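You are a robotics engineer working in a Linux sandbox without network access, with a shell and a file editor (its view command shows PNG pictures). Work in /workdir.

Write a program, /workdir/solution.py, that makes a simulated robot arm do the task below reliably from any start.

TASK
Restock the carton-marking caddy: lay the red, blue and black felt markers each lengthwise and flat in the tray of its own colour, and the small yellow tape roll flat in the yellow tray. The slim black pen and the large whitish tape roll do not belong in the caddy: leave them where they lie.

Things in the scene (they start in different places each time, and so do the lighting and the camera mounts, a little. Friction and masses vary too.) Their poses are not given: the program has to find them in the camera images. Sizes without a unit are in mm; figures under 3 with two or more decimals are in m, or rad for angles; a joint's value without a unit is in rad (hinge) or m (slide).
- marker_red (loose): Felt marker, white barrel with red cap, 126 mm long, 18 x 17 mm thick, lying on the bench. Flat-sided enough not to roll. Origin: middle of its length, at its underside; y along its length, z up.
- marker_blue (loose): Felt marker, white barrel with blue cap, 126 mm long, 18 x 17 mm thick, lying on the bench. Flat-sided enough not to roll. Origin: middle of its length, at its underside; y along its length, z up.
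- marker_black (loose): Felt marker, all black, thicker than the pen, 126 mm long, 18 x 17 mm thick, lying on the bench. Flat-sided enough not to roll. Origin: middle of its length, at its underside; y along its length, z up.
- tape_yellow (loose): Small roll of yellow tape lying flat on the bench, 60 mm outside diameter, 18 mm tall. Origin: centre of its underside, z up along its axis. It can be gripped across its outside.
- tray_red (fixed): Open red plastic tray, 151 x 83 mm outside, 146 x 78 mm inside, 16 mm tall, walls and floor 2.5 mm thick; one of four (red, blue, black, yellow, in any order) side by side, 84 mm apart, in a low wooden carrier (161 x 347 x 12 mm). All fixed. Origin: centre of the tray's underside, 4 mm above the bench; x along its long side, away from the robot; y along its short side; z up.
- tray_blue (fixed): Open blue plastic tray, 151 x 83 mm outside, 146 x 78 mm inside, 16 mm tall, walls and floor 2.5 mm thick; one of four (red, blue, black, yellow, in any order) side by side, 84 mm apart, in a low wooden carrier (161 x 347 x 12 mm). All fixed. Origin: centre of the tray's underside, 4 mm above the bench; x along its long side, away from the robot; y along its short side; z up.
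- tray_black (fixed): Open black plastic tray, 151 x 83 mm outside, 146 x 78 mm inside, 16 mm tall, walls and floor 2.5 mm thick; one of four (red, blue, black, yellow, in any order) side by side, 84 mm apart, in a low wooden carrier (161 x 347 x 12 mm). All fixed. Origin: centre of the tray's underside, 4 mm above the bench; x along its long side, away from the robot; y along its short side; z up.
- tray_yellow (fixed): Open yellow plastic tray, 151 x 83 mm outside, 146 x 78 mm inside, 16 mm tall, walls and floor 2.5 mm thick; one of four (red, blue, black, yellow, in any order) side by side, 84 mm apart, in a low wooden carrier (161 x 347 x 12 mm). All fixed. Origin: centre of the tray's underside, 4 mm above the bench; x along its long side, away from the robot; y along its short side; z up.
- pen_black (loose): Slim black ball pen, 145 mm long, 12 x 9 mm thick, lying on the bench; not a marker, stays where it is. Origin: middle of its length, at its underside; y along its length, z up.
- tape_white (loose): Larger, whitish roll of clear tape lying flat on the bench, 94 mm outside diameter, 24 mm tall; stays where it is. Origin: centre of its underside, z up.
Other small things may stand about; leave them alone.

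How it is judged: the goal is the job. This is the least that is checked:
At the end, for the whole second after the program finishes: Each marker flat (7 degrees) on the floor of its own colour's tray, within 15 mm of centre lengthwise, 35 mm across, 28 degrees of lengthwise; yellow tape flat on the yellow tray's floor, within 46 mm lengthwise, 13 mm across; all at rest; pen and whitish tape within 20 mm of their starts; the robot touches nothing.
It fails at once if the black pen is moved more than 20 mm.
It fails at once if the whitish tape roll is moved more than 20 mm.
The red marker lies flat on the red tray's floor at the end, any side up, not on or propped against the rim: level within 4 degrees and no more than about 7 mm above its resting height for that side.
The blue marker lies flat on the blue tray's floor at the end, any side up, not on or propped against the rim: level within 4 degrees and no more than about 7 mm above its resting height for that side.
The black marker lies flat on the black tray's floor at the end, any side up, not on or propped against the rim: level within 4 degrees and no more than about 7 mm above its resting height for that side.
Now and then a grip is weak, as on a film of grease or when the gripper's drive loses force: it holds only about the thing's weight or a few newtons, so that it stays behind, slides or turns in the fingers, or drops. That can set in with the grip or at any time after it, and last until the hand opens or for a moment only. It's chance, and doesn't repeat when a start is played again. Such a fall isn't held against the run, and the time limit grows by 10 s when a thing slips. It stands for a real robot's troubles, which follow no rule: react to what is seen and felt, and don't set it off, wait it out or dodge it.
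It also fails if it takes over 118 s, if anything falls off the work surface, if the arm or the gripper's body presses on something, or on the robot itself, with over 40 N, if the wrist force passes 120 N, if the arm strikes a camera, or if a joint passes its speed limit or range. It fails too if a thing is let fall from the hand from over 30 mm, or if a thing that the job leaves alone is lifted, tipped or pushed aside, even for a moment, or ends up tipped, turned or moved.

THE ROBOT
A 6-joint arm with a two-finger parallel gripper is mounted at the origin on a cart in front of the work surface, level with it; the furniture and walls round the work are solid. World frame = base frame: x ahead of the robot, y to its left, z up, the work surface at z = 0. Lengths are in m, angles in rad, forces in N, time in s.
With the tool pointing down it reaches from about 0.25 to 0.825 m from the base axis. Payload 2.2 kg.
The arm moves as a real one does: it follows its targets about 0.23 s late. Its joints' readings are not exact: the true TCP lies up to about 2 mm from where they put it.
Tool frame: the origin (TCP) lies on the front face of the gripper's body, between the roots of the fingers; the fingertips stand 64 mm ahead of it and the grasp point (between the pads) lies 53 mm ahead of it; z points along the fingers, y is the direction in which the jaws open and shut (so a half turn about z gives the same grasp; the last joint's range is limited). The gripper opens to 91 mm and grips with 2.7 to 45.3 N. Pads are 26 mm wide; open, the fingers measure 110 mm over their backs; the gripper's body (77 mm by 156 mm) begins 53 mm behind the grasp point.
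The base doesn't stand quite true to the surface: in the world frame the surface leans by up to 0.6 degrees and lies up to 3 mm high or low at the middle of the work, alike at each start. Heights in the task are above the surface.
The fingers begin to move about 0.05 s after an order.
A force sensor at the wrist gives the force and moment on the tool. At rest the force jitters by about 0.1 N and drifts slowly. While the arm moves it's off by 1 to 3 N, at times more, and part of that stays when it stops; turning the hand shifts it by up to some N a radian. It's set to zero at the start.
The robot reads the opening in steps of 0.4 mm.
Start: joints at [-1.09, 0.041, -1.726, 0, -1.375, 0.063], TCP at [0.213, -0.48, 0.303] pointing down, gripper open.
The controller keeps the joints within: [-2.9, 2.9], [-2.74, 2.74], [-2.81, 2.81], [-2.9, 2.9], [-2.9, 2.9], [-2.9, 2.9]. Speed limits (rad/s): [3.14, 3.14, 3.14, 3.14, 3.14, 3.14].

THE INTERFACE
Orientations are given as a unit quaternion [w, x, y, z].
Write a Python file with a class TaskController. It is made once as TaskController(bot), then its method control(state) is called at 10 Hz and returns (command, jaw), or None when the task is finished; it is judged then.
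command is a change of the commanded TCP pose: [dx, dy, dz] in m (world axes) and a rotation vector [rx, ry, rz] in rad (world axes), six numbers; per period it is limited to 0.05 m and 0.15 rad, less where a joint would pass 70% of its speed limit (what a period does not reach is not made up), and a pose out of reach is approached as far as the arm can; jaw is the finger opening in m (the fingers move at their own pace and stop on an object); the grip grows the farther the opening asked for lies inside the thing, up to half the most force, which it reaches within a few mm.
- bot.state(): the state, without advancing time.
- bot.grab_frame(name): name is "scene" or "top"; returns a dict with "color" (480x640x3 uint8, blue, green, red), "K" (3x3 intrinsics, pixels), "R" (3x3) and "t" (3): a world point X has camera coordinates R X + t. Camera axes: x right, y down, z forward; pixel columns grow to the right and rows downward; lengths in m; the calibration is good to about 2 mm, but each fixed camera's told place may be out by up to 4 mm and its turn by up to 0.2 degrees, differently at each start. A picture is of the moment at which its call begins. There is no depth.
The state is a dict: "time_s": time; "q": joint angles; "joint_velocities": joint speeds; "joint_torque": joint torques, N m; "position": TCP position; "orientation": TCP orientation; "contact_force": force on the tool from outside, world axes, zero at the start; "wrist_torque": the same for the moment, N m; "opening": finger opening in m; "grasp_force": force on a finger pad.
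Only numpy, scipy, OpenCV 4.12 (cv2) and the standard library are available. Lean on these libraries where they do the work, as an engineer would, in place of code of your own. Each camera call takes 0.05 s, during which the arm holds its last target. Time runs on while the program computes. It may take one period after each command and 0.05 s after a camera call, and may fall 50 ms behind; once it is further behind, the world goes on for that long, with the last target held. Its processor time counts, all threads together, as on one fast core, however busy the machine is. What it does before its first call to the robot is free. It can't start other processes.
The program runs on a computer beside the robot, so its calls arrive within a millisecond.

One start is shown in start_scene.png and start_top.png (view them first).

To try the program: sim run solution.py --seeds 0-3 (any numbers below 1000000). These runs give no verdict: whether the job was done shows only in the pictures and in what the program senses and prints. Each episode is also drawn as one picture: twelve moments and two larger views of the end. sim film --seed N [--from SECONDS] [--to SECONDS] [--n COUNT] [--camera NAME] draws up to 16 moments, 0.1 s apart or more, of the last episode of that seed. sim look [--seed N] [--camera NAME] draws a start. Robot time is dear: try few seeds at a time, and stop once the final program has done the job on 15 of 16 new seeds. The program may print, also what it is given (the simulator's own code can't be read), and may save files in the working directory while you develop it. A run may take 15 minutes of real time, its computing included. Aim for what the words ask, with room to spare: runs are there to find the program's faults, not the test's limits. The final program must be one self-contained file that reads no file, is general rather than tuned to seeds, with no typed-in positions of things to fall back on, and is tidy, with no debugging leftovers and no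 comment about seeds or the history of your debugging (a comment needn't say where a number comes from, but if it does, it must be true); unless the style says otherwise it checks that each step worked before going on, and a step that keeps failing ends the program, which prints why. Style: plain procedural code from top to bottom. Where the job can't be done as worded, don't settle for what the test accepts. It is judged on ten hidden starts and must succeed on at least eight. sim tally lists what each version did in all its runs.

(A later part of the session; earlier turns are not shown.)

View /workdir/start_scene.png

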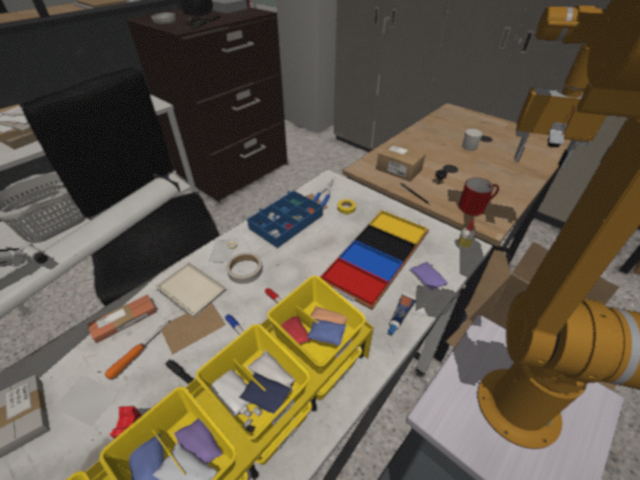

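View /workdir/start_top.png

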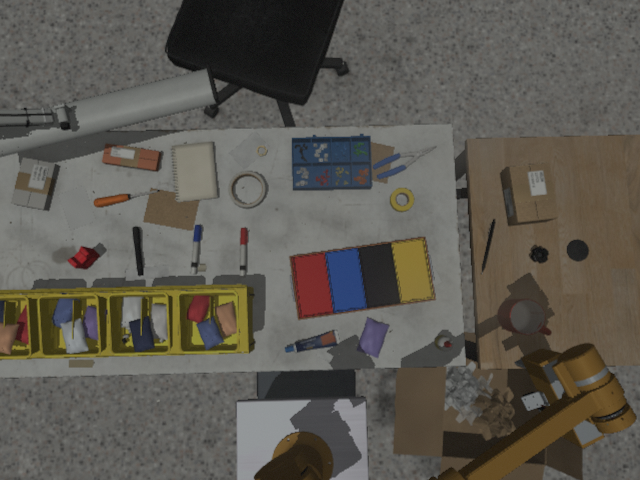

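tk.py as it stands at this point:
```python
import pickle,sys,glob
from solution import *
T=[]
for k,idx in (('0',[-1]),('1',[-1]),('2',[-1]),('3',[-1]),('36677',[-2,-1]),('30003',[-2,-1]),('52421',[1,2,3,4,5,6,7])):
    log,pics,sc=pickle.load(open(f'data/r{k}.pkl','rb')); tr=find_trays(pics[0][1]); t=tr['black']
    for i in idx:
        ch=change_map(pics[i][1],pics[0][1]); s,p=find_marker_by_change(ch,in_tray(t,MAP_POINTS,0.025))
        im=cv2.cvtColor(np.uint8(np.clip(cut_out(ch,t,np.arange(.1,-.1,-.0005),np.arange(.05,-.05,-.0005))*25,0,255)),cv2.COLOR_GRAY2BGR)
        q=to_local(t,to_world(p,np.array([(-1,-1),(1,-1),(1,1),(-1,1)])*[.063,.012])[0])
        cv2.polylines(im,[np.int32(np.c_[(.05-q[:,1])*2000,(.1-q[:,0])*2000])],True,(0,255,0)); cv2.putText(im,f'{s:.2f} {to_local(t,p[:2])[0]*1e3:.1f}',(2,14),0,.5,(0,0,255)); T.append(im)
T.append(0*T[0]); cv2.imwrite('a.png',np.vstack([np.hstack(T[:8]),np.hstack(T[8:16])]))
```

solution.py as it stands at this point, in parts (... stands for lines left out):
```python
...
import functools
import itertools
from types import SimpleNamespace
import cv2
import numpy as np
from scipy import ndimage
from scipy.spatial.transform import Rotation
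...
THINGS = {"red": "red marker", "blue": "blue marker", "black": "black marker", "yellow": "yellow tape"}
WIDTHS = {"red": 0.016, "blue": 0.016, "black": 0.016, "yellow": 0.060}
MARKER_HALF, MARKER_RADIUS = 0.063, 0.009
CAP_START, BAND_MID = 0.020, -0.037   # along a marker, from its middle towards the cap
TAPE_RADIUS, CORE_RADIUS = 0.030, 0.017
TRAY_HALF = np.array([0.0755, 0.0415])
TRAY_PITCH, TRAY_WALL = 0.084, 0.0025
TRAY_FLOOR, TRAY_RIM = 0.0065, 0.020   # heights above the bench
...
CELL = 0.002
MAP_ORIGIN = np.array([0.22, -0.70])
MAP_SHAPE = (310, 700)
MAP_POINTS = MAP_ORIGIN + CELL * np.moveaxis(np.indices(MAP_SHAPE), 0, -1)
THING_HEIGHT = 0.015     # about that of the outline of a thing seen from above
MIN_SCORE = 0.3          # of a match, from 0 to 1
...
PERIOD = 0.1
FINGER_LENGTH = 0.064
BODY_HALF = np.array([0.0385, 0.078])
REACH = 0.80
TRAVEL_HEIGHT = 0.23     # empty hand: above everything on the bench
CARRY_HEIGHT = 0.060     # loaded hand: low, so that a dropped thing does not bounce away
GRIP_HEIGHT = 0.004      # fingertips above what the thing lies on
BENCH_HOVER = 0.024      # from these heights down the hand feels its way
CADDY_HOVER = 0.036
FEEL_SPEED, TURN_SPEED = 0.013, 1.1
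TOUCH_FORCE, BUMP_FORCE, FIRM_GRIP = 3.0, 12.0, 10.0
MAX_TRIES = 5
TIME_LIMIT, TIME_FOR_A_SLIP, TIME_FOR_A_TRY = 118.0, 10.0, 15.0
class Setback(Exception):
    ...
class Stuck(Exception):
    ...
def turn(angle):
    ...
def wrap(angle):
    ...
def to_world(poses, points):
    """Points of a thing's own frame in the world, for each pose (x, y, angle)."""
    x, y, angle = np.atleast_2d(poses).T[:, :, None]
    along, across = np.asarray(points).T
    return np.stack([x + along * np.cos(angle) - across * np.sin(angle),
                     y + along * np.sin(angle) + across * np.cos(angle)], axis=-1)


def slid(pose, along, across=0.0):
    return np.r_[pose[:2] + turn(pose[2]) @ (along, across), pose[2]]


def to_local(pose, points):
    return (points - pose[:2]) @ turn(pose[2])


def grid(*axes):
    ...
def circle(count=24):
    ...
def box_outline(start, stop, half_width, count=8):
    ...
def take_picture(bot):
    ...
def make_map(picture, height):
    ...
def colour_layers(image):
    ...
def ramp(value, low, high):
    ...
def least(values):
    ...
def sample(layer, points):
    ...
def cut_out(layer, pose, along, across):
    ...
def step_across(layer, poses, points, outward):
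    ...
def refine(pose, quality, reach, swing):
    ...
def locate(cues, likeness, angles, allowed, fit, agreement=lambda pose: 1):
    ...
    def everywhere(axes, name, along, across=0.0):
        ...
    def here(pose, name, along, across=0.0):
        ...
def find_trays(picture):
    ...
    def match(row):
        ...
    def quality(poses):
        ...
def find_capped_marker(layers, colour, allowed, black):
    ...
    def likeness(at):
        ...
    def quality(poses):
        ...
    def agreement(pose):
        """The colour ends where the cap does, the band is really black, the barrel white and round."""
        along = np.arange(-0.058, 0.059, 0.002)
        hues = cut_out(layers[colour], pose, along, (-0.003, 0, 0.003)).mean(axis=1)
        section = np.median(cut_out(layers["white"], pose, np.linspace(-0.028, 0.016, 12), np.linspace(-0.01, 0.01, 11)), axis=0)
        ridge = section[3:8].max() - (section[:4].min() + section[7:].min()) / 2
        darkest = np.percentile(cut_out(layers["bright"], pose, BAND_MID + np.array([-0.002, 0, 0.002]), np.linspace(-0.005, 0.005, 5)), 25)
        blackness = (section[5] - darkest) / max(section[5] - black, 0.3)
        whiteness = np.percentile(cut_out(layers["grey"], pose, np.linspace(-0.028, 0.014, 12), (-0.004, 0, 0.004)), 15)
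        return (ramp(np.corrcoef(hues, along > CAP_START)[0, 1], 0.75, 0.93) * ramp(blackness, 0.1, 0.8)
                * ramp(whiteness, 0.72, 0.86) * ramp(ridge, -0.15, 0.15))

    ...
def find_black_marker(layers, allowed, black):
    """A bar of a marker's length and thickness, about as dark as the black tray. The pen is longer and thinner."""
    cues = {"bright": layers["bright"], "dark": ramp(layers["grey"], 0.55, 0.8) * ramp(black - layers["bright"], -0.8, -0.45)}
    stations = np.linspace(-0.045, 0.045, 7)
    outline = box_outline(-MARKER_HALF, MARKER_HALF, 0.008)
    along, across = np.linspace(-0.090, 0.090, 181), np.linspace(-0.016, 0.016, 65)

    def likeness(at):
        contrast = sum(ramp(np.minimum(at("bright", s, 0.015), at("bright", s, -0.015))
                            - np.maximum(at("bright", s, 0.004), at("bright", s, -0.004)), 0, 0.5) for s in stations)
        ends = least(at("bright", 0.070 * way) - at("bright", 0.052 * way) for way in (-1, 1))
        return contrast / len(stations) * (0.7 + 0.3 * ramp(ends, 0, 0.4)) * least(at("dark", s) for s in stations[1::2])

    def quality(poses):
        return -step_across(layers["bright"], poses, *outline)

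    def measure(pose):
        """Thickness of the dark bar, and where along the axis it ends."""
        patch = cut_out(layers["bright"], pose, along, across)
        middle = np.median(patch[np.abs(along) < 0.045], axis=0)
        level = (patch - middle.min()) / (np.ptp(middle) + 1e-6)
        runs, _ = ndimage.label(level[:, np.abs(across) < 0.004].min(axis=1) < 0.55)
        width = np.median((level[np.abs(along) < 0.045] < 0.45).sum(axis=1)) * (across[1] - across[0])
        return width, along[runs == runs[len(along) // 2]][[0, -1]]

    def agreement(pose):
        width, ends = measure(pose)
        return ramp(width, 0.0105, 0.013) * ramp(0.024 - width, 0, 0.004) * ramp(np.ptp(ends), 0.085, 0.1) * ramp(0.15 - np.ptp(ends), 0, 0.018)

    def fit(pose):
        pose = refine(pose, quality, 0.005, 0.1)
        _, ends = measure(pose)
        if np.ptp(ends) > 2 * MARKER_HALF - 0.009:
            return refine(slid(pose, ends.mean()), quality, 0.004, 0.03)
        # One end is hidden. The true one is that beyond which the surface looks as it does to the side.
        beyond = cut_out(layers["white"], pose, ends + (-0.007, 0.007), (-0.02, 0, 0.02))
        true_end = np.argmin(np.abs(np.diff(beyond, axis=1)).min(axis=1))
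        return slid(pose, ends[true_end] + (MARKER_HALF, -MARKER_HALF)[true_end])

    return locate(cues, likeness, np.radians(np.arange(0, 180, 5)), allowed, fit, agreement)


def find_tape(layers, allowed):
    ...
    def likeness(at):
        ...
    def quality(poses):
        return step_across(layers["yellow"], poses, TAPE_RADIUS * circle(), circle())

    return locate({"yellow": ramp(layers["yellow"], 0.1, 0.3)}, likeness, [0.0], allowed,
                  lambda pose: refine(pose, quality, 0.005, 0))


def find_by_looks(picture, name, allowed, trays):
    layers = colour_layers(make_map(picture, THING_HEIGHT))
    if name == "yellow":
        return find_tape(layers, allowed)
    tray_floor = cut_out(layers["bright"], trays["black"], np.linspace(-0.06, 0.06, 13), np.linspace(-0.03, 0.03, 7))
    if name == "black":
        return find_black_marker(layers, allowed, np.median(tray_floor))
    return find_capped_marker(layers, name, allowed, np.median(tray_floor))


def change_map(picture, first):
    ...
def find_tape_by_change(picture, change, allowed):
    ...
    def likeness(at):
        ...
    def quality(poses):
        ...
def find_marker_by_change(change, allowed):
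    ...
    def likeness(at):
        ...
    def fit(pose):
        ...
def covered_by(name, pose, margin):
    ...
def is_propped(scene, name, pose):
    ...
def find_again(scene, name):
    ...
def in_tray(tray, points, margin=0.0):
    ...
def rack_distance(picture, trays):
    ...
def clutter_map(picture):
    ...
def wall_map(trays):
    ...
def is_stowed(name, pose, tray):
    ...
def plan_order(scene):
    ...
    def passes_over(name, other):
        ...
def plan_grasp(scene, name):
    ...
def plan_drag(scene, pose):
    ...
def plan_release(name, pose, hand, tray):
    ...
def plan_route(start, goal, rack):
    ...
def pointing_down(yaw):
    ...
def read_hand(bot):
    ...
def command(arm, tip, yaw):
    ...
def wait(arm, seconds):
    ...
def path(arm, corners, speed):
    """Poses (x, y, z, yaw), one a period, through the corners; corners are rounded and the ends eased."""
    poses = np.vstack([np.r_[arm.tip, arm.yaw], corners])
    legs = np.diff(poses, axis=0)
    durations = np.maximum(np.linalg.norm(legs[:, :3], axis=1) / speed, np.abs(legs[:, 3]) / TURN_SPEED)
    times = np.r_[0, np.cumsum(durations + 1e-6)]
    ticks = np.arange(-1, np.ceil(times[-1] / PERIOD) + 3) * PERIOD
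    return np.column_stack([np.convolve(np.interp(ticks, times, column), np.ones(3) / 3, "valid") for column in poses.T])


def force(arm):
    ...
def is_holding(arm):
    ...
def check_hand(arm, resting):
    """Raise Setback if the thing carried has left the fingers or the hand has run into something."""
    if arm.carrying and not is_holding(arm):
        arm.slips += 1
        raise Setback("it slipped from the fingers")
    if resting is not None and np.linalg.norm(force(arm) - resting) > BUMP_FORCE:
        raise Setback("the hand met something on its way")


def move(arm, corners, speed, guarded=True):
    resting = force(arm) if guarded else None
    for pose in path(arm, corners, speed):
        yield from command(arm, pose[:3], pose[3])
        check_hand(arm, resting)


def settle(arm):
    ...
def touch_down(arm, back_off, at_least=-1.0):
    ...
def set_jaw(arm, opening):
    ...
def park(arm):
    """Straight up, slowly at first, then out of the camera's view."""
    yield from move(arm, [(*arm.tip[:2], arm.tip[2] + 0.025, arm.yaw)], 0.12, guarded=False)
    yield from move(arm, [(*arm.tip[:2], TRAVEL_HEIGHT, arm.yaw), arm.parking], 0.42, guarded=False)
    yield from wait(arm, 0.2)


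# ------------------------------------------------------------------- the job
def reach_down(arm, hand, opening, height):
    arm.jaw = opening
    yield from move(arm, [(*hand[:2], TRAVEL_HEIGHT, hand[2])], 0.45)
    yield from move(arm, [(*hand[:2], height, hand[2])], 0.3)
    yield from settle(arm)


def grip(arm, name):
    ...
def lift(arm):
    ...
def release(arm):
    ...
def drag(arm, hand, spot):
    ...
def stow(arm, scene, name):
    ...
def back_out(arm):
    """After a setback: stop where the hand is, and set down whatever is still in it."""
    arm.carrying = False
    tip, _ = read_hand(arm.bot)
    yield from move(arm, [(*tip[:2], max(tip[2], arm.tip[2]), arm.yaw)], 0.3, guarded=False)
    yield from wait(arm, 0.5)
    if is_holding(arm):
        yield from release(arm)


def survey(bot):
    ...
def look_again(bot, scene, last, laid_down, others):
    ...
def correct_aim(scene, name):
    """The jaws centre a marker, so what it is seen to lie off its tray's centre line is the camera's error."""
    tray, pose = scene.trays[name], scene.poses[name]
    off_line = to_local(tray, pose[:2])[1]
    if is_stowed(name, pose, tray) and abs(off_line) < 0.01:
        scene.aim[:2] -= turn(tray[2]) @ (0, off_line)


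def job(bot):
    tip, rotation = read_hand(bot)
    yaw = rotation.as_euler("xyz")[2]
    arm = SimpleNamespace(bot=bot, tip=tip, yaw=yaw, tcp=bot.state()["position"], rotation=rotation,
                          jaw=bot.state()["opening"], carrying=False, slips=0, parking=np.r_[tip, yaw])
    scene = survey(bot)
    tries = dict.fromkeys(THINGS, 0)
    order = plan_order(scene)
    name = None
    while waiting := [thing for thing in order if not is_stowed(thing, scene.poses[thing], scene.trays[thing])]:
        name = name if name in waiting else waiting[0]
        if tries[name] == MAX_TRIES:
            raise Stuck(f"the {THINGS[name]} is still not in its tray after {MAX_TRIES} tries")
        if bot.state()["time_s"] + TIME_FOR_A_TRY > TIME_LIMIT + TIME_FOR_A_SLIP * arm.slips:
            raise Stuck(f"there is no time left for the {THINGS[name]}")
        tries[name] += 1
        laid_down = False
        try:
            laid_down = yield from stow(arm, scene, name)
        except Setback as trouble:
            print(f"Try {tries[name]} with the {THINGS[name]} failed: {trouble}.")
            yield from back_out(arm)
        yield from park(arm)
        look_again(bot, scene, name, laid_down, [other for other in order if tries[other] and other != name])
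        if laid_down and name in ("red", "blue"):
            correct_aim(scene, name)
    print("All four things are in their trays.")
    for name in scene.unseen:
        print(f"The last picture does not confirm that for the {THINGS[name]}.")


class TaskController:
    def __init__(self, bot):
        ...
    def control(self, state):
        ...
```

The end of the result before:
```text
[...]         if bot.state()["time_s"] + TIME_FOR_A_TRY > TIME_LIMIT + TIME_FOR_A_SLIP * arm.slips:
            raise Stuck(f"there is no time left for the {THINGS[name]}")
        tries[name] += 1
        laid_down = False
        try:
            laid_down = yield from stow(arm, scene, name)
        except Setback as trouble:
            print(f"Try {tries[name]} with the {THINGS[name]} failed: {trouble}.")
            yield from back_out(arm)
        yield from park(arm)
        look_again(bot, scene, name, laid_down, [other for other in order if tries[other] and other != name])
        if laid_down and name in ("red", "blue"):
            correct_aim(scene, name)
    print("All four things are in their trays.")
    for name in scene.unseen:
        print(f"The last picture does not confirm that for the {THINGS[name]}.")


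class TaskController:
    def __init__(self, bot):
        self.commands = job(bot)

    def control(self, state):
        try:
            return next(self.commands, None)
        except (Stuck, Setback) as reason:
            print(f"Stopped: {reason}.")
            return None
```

```bash
cd /workdir; python3 - <<'E'
s=open('solution.py').read()
def rep(a,b):
    global s
    assert s.count(a)==1,a
    s=s.replace(a,b)
def between(a,b,new):
    global s
    i=s.index(a); j=s.index(b,i); s=s[:i]+new+s[j:]
rep("        arm.slips += 1\n","")
rep('''    arm.carrying = False
    tip, _ = read_hand''','''    was_carrying, arm.carrying = arm.carrying, False
    tip, _ = read_hand''')
rep('''    if is_holding(arm):
        yield from release(arm)
''','''    if is_holding(arm):
        yield from release(arm)
    elif was_carrying:
        arm.slips += 1
''')
between("        section = np.median(","        return (ramp(np.corrcoef",'''        shaft = np.linspace(-0.028, 0.014, 12)
        section = np.median(cut_out(layers["white"], pose, shaft, np.linspace(-0.01, 0.01, 11)), axis=0)
        ridge = section[3:8].max() - (section[:4].min() + section[7:].min()) / 2
        stripe = cut_out(layers["bright"], pose, BAND_MID + np.array([-0.002, 0, 0.002]), np.linspace(-0.005, 0.005, 5))
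        blackness = (section[5] - np.percentile(stripe, 25)) / max(section[5] - black, 0.3)
        whiteness = np.percentile(cut_out(layers["grey"], pose, shaft, (-0.004, 0, 0.004)), 15)
''')
rep('''    cues = {"bright": layers["bright"], "dark": ramp''','''    cues = {"bright": layers["bright"],
            "dark": ramp''')
rep('''        return contrast / len(stations) * (0.7 + 0.3 * ramp(ends, 0, 0.4)) * least(at("dark", s) for s in stations[1::2])''',
'''        dark = least(at("dark", s) for s in stations[1::2])
        return dark * contrast / len(stations) * (0.7 + 0.3 * ramp(ends, 0, 0.4))''')
rep('''        return ramp(width, 0.0105, 0.013) * ramp(0.024 - width, 0, 0.004) * ramp(np.ptp(ends), 0.085, 0.1) * ramp(0.15 - np.ptp(ends), 0, 0.018)''',
'''        return (np.interp(width, (0.0105, 0.013, 0.020, 0.024), (0, 1, 1, 0))
                * np.interp(np.ptp(ends), (0.085, 0.100, 0.132, 0.150), (0, 1, 1, 0)))''')
rep('''    """The tape''' if False else "def slid(pose, along, across=0.0):\n",'def slid(pose, along, across=0.0):\n    """The pose moved along and across its own axis."""\n')
rep('''def find_by_looks(picture, name, allowed, trays):
''','''def find_by_looks(picture, name, allowed, trays):
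    """Best (score, pose) of a thing among the allowed cells. The black tray shows what black looks like today."""
''')
rep('''def reach_down(arm, hand, opening, height):
''','''def reach_down(arm, hand, opening, height):
    """Over the bench to the hand pose, and straight down to this height."""
''')
rep('''def move(arm, corners, speed, guarded=True):
''','''def move(arm, corners, speed, guarded=True):
    """Go through the corners (x, y, z, yaw); a guarded move is broken off by a bump."""
''')
rep('''def job(bot):
''','''def job(bot):
    """Stow one thing after another until a fresh picture shows them all in their trays."""
''')
rep("what black looks like today","what black is in this light")
rep("a thing among the allowed cells. The","a thing in the allowed cells. The")
open('solution.py','w').write(s)
E
awk 'length>120{print FILENAME": "FNR": "length}' solution.py; sed -n 325,478p solution.py; python3 tv.py | grep -v dbg
cat > trace.py <<'E'

_td=touch_down; _fa=find_again
def touch_down(arm,*a,**k):
    t=yield from _td(arm,*a,**k); print("   touch",np.round(arm.tip[:2],3),round(t*1e3,1),"t",round(arm.bot.state()["time_s"],1)); return t
def find_again(scene,name):
    p=_fa(scene,name); print("   ",name,None if p is None else np.round(to_local(scene.trays[name],p[:2])*1e3,1)); return p
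E
mk(){ (cat solution.py; echo "FAULTS=$2"; cat inject.py trace.py devtail.py) > $1; }
mk f1.py "{'yellow':('red',0.03,0,0)}"; mk f2.py "{'red':('edge',0,0.062,0)}"
sim run f1.py --seeds 7-7; sim run f2.py --seeds 8-8
```

```text
solution.py: 354: 123
solution.py: 466: 121
solution.py: 575: 121


def find_by_looks(picture, name, allowed, trays):
    """Best (score, pose) of a thing in the allowed cells. The black tray shows what black is in this light."""
    layers = colour_layers(make_map(picture, THING_HEIGHT))
    if name == "yellow":
        return find_tape(layers, allowed)
    tray_floor = cut_out(layers["bright"], trays["black"], np.linspace(-0.06, 0.06, 13), np.linspace(-0.03, 0.03, 7))
    if name == "black":
        return find_black_marker(layers, allowed, np.median(tray_floor))
    return find_capped_marker(layers, name, allowed, np.median(tray_floor))


def change_map(picture, first):
    """How much each cell has changed since the first picture, in grey levels."""
    now, before = (cv2.GaussianBlur(make_map(p, THING_HEIGHT), (0, 0), 0.8) for p in (picture, first))
    exposure = np.median(((now + 1) / (before + 1))[::4, ::4], axis=(0, 1)).astype(np.float32)
    return np.abs(now - exposure * before).mean(axis=2)


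def find_tape_by_change(picture, change, allowed):
    """On its own tray the tape shows only as two rings of changed picture; its pale core fixes the centre."""
    yellow = colour_layers(make_map(picture, THING_HEIGHT))["yellow"]

    def likeness(at):
        rings = sum(at("change", *(CORE_RADIUS * way)) + at("change", *(0.028 * way)) for way in circle(12)) / 24
        return rings * (1 - 0.7 * sum(at("change", *(0.042 * way)) for way in circle(12)) / 12)

    def quality(poses):
        inside, core, outside = (sample(yellow, to_world(poses, (CORE_RADIUS + k * 0.005) * circle())) for k in (-1, 0, 1))
        return np.clip(np.minimum(inside, outside) - core, -0.02, 0.06).sum(axis=1)

    return locate({"change": ramp(change, 0.6, 2.0)}, likeness, [0.0], allowed,
                  lambda pose: refine(pose, quality, 0.009, 0),
                  lambda pose: ramp(quality(pose)[0] / len(circle()), -0.01, 0.015))


def find_marker_by_change(change, allowed):
    """On its own tray the black marker shows only as a faint bar of changed picture."""
    stations = np.linspace(-0.058, 0.058, 11)
    footprint = grid(np.linspace(-MARKER_HALF, MARKER_HALF, 43), np.linspace(-0.008, 0.008, 5))

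    def likeness(at):
        return sum(at("change", s) * (1 - 0.7 * np.minimum(at("change", s, 0.016), at("change", s, -0.016)))
                   for s in stations) / len(stations)

    def fit(pose):
        usual = np.median(sample(change, to_world(pose, footprint)))
        bar = ramp(change, 0.2 * usual, 1.2 * usual + 1e-6)
        for reach in (0.012, 0.008, 0.004):
            pose = refine(pose, lambda poses: sample(bar, to_world(poses, footprint)).sum(axis=1), reach, 0.05)
        return pose

    return locate({"change": ramp(change, 0.6, 2.0)}, likeness, np.radians(np.arange(0, 180, 5)), allowed, fit)


def covered_by(name, pose, margin):
    """The map cells that a thing covers."""
    local = to_local(pose, MAP_POINTS)
    if name == "yellow":
        return np.linalg.norm(local, axis=-1) < TAPE_RADIUS + margin
    return (np.abs(local) < np.array([MARKER_HALF, MARKER_RADIUS]) + margin).all(axis=-1)


def is_propped(scene, name, pose):
    """Whether the thing lies on, or leans against, the top of a tray wall or of another thing."""
    others = [covered_by(other, other_pose, -0.003) for other, other_pose in scene.poses.items() if other != name]
    return np.any([scene.walls > 0, *others], axis=0)[covered_by(name, pose, -0.003)].any()


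def find_again(scene, name):
    """Pose of a thing that was handled, or None. It is where it lay at first, or where the picture has changed."""
    change = change_map(scene.picture, scene.first_picture)
    changed = cv2.dilate(np.uint8(change > 6), np.ones((9, 9))) > 0
    allowed = scene.reachable & (changed | covered_by(name, scene.first_poses[name], 0))
    found = [find_by_looks(scene.picture, name, allowed, scene.trays)]
    if found[0][0] < 0.55:
        for other, other_pose in scene.poses.items():
            if other != name:
                change[covered_by(other, other_pose, 0.008)] = 0
        own_tray = in_tray(scene.trays[name], MAP_POINTS, 0.025)
        if name == "black":
            found.append(find_marker_by_change(change, own_tray))
        if name == "yellow":
            found.append(find_tape_by_change(scene.picture, change, own_tray))
    score, pose = max(found, key=lambda entry: entry[0])
    if score < MIN_SCORE:
        return None
    # In the caddy it lies higher than the map's plane, and so nearer to the point under the camera.
    in_caddy = any(in_tray(tray, pose[:2]) for tray in scene.trays.values())
    raised = 0.015 if is_propped(scene, name, pose) else TRAY_FLOOR if in_caddy else 0.0
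    camera = -scene.picture["R"].T @ scene.picture["t"]
    return np.r_[pose[:2] + (camera[:2] - pose[:2]) * raised / camera[2], pose[2]]


def in_tray(tray, points, margin=0.0):
    return (np.abs(to_local(tray, points)) < TRAY_HALF + margin).all(axis=-1)


def rack_distance(picture, trays):
    """Map of the distance from the tall rack of yellow bins, the largest yellow patch outside the caddy."""
    yellow = (colour_layers(make_map(picture, 0))["yellow"] > 0.15) & ~in_tray(trays["yellow"], MAP_POINTS, 0.01)
    yellow = cv2.morphologyEx(np.uint8(yellow), cv2.MORPH_OPEN, np.ones((3, 3)))
    contours, _ = cv2.findContours(yellow, cv2.RETR_EXTERNAL, cv2.CHAIN_APPROX_SIMPLE)
    free = np.ones(MAP_SHAPE, np.uint8)
    for hull in map(cv2.convexHull, contours):
        if cv2.contourArea(hull) * CELL ** 2 > 0.01:
            cv2.fillConvexPoly(free, hull, 0)
    return CELL * cv2.distanceTransform(free, cv2.DIST_L2, cv2.DIST_MASK_PRECISE)


def clutter_map(picture):
    """From 0 to 1: how much each cell differs from the bare surface round it."""
    image = make_map(picture, 0.01)
    surface = cv2.medianBlur(np.uint8(image), 101)
    return ramp(np.abs(np.log((image + 8) / (np.float32(surface) + 8))).max(axis=2), 0.15, 0.5)


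def wall_map(trays):
    """The cells taken up by the trays' walls and by the carrier round them."""
    caddy = np.any([in_tray(tray, MAP_POINTS, 0.005) for tray in trays.values()], axis=0)
    floors = np.any([in_tray(tray, MAP_POINTS, -TRAY_WALL) for tray in trays.values()], axis=0)
    return np.float32(caddy & ~floors)


# ------------------------------------------------------------------ planning
def is_stowed(name, pose, tray):
    """Whether the thing is clear of the tray's walls all round, and so on its floor, and a marker lengthwise."""
    if name == "yellow":
        return in_tray(tray, pose[:2], -TRAY_WALL - TAPE_RADIUS - 0.001)
    ends = to_world(pose, [(-MARKER_HALF, 0), (MARKER_HALF, 0)])[0]
    inside = np.abs(to_local(tray, ends)) < TRAY_HALF - TRAY_WALL - (0.0015, MARKER_RADIUS)
    return inside.all() and abs(wrap(pose[2] - tray[2])) < np.radians(15)


def plan_order(scene):
    """The order in which things are carried over filled trays least often, in case one is dropped."""
    def passes_over(name, other):
        return in_tray(scene.trays[other], np.linspace(scene.poses[name][:2], scene.trays[name][:2], 50)).any()

    return min(itertools.permutations(THINGS),
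               key=lambda order: sum(passes_over(later, earlier) for earlier, later in itertools.combinations(order, 2)))


def plan_grasp(scene, name):
    """The hand pose (x, y, yaw) and opening that keep fingers and gripper body clearest of other things.

    Also tells whether a tray wall stands in the way of the fingers even so.
    """
    pose = scene.poses[name]
    clutter = clutter_map(scene.picture)
    clutter[covered_by(name, pose, 0.005)] = 0
    for tray in scene.trays.values():
        clutter[in_tray(tray, MAP_POINTS)] = 0
red lowest [(27, 0.56), (23, 0.68), (52, 0.8), (63, 0.8), (117, 0.83)] false [(127, 0.72, [0.61, 0.24]), (36, 0.51, [0.61, 0.24]), (121, 0.45, [0.63, 0.41]), (58, 0.42, [0.61, 0.25])] 
  range [ 0.507 -0.494 -0.147] [0.573 0.402 6.283]
blue lowest [(89, 0.44), (146, 0.71), (117, 0.77), (84, 0.78), (111, 0.82)] false [(132, 0.59, [0.62, 0.24]), (140, 0.51, [0.63, 0.38]), (149, 0.44, [0.63, 0.41]), (31, 0.42, [0.59, 0.12])] 
  range [ 0.506 -0.5   -0.139] [0.57  0.409 6.206]
black lowest [(103, 0.5), (40, 0.7), (95, 0.78), (27, 0.78), (2, 0.88)] false [(55, 1.0, [0.53, 0.14]), (108, 1.0, [0.53, 0.13]), (102, 0.72, [0.52, 0.14]), (121, 0.31, [0.57, -0.59])] 
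  range [ 0.505 -0.493 -0.082] [0.566 0.406 3.118]
yellow lowest [(0, 1.0), (1, 1.0), (2, 1.0), (3, 1.0), (4, 1.0)] false [(41, 0.33, [0.37, -0.18]), (108, 0.33, [0.37, -0.29]), (119, 0.31, [0.41, -0.15]), (104, 0.31, [0.41, -0.13])] 
  range [ 0.634 -0.294  0.   ] [0.688 0.125 0.   ]
seed 7: ran (88.84 s, 3.99 s of it while the program computed)
  peaks (forces smoothed over 0.04 s; joint_speed as a share of its limit): {'wrist_N': 23.11, 'joint_speed': 0.43}
  printed:
       touch [0.541 0.262] -3.3 t 7.5
       touch [ 0.456 -0.27 ] 10.7 t 15.2
        black [2.  3.1]
       touch [0.515 0.13 ] -2.5 t 25.0
       touch [ 0.476 -0.187] 10.1 t 32.0
        blue [2.3 2.1]
        black [3.  3.1]
       touch [0.521 0.358] -4.2 t 42.5
       touch [ 0.483 -0.021] 9.1 t 49.9
        red [ 1.5 -1.3]
        black [2.8 3.3]
        blue [2.3 2.1]
    INJECT yellow ('red', 0.03, 0, 0)
       touch [ 0.646 -0.267] 0.9 t 61.5
       touch [ 0.514 -0.021] 23.7 t 67.0
        yellow [32.4 82.9]
        black [2.6 3.3]
        blue [2.3 2.1]
        red None
       touch [ 0.516 -0.023] 18.3 t 77.5
       touch [ 0.48  -0.104] 6.2 t 83.7
        yellow [2.1 0.5]
        black [2.8 3.3]
        blue [2.3 2.1]
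        red [ 1.5 -1.3]
    All four things are in their trays.
    log 52422
seed 7 drawn, picture: /workdir/pics/film_22_7.png
1 run
seed 8: ran (111.78 s, 4.93 s of it while the program computed)
  peaks (forces smoothed over 0.04 s; joint_speed as a share of its limit): {'wrist_N': 28.6, 'joint_speed': 0.39}
  printed:
       touch [ 0.494 -0.483] 0.7 t 6.6
    Try 1 with the blue marker failed: the grip went weak.
        blue [   4.5 -424.3]
       touch [ 0.493 -0.481] 0.7 t 16.8
       touch [ 0.451 -0.054] 9.2 t 24.0
        blue [1.2 0.4]
       touch [0.522 0.36 ] -4.2 t 34.3
       touch [ 0.481 -0.305] 6.8 t 43.0
        black [-0.4  2.3]
        blue [1.2 0.4]
       touch [0.678 0.117] -1.8 t 53.4
       touch [ 0.482 -0.22 ] 10.6 t 60.3
        yellow [-1.4  0.1]
        blue [1.2 0.4]
        black [-0.5  2.3]
    INJECT red ('edge', 0, 0.062, 0)
       touch [0.526 0.263] -3.4 t 70.6
       touch [0.454 0.008] 10.0 t 77.5
        red [1.000e-01 1.466e+02]
        blue [1.2 0.4]
        black [3.1 1.7]
        yellow [-1.4  0.1]
    The red marker lies too near a tray wall to be gripped; drawing it away.
       touch [0.462 0.009] 14.3 t 88.0
        red [  1.7 172. ]
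        blue [1.2 0.4]
        black [-6.3  2.1]
        yellow [-1.4  0.1]
       touch [0.466 0.029] -1.9 t 100.5
       touch [ 0.479 -0.136] 9.7 t 106.6
        red [1.1 0.2]
        blue [1.2 0.4]
        black [-0.4  2.3]
        yellow [-1.4  0.1]
    All four things are in their trays.
    log 47595
seed 8 drawn, picture: /workdir/pics/film_23_8.png
1 run
```

```bash
cd /workdir; python3 - <<'E'
s=open('solution.py').read()
def rep(a,b):
    global s
    assert s.count(a)==1,a
    s=s.replace(a,b)
rep('''        inside, core, outside = (sample(yellow, to_world(poses, (CORE_RADIUS + k * 0.005) * circle())) for k in (-1, 0, 1))''',
'''        inside, core, outside = (sample(yellow, to_world(poses, (CORE_RADIUS + gap) * circle()))
                                 for gap in (-0.005, 0, 0.005))''')
rep('''    return min(itertools.permutations(THINGS),
               key=lambda order: sum(passes_over(later, earlier) for earlier, later in itertools.combinations(order, 2)))''',
'''    def crossings(order):
        return sum(passes_over(later, earlier) for earlier, later in itertools.combinations(order, 2))

    return min(itertools.permutations(THINGS), key=crossings)''')
rep('''    return np.column_stack([np.convolve(np.interp(ticks, times, column), np.ones(3) / 3, "valid") for column in poses.T])''',
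'''    columns = [np.interp(ticks, times, column) for column in poses.T]
    return np.column_stack([np.convolve(column, np.ones(3) / 3, "valid") for column in columns])''')
rep("the largest yellow patch outside the caddy","which shows as a large yellow patch outside the caddy")
rep("Map of the distance from the tall rack of yellow bins, which shows as","Map of the distance from the tall rack of bins, which shows as")
open('solution.py','w').write(s)
E
sed -i "s/^for k,idx in .*/for k,idx in (('0',[-1]),('1',[-1]),('2',[-1]),('3',[-1]),('30003',[-2,-1]),('52421',[1,2,3,4]),('47595',[3,4,5,6,7])):/" tk.py; python3 tk.py
```

View /workdir/a.png

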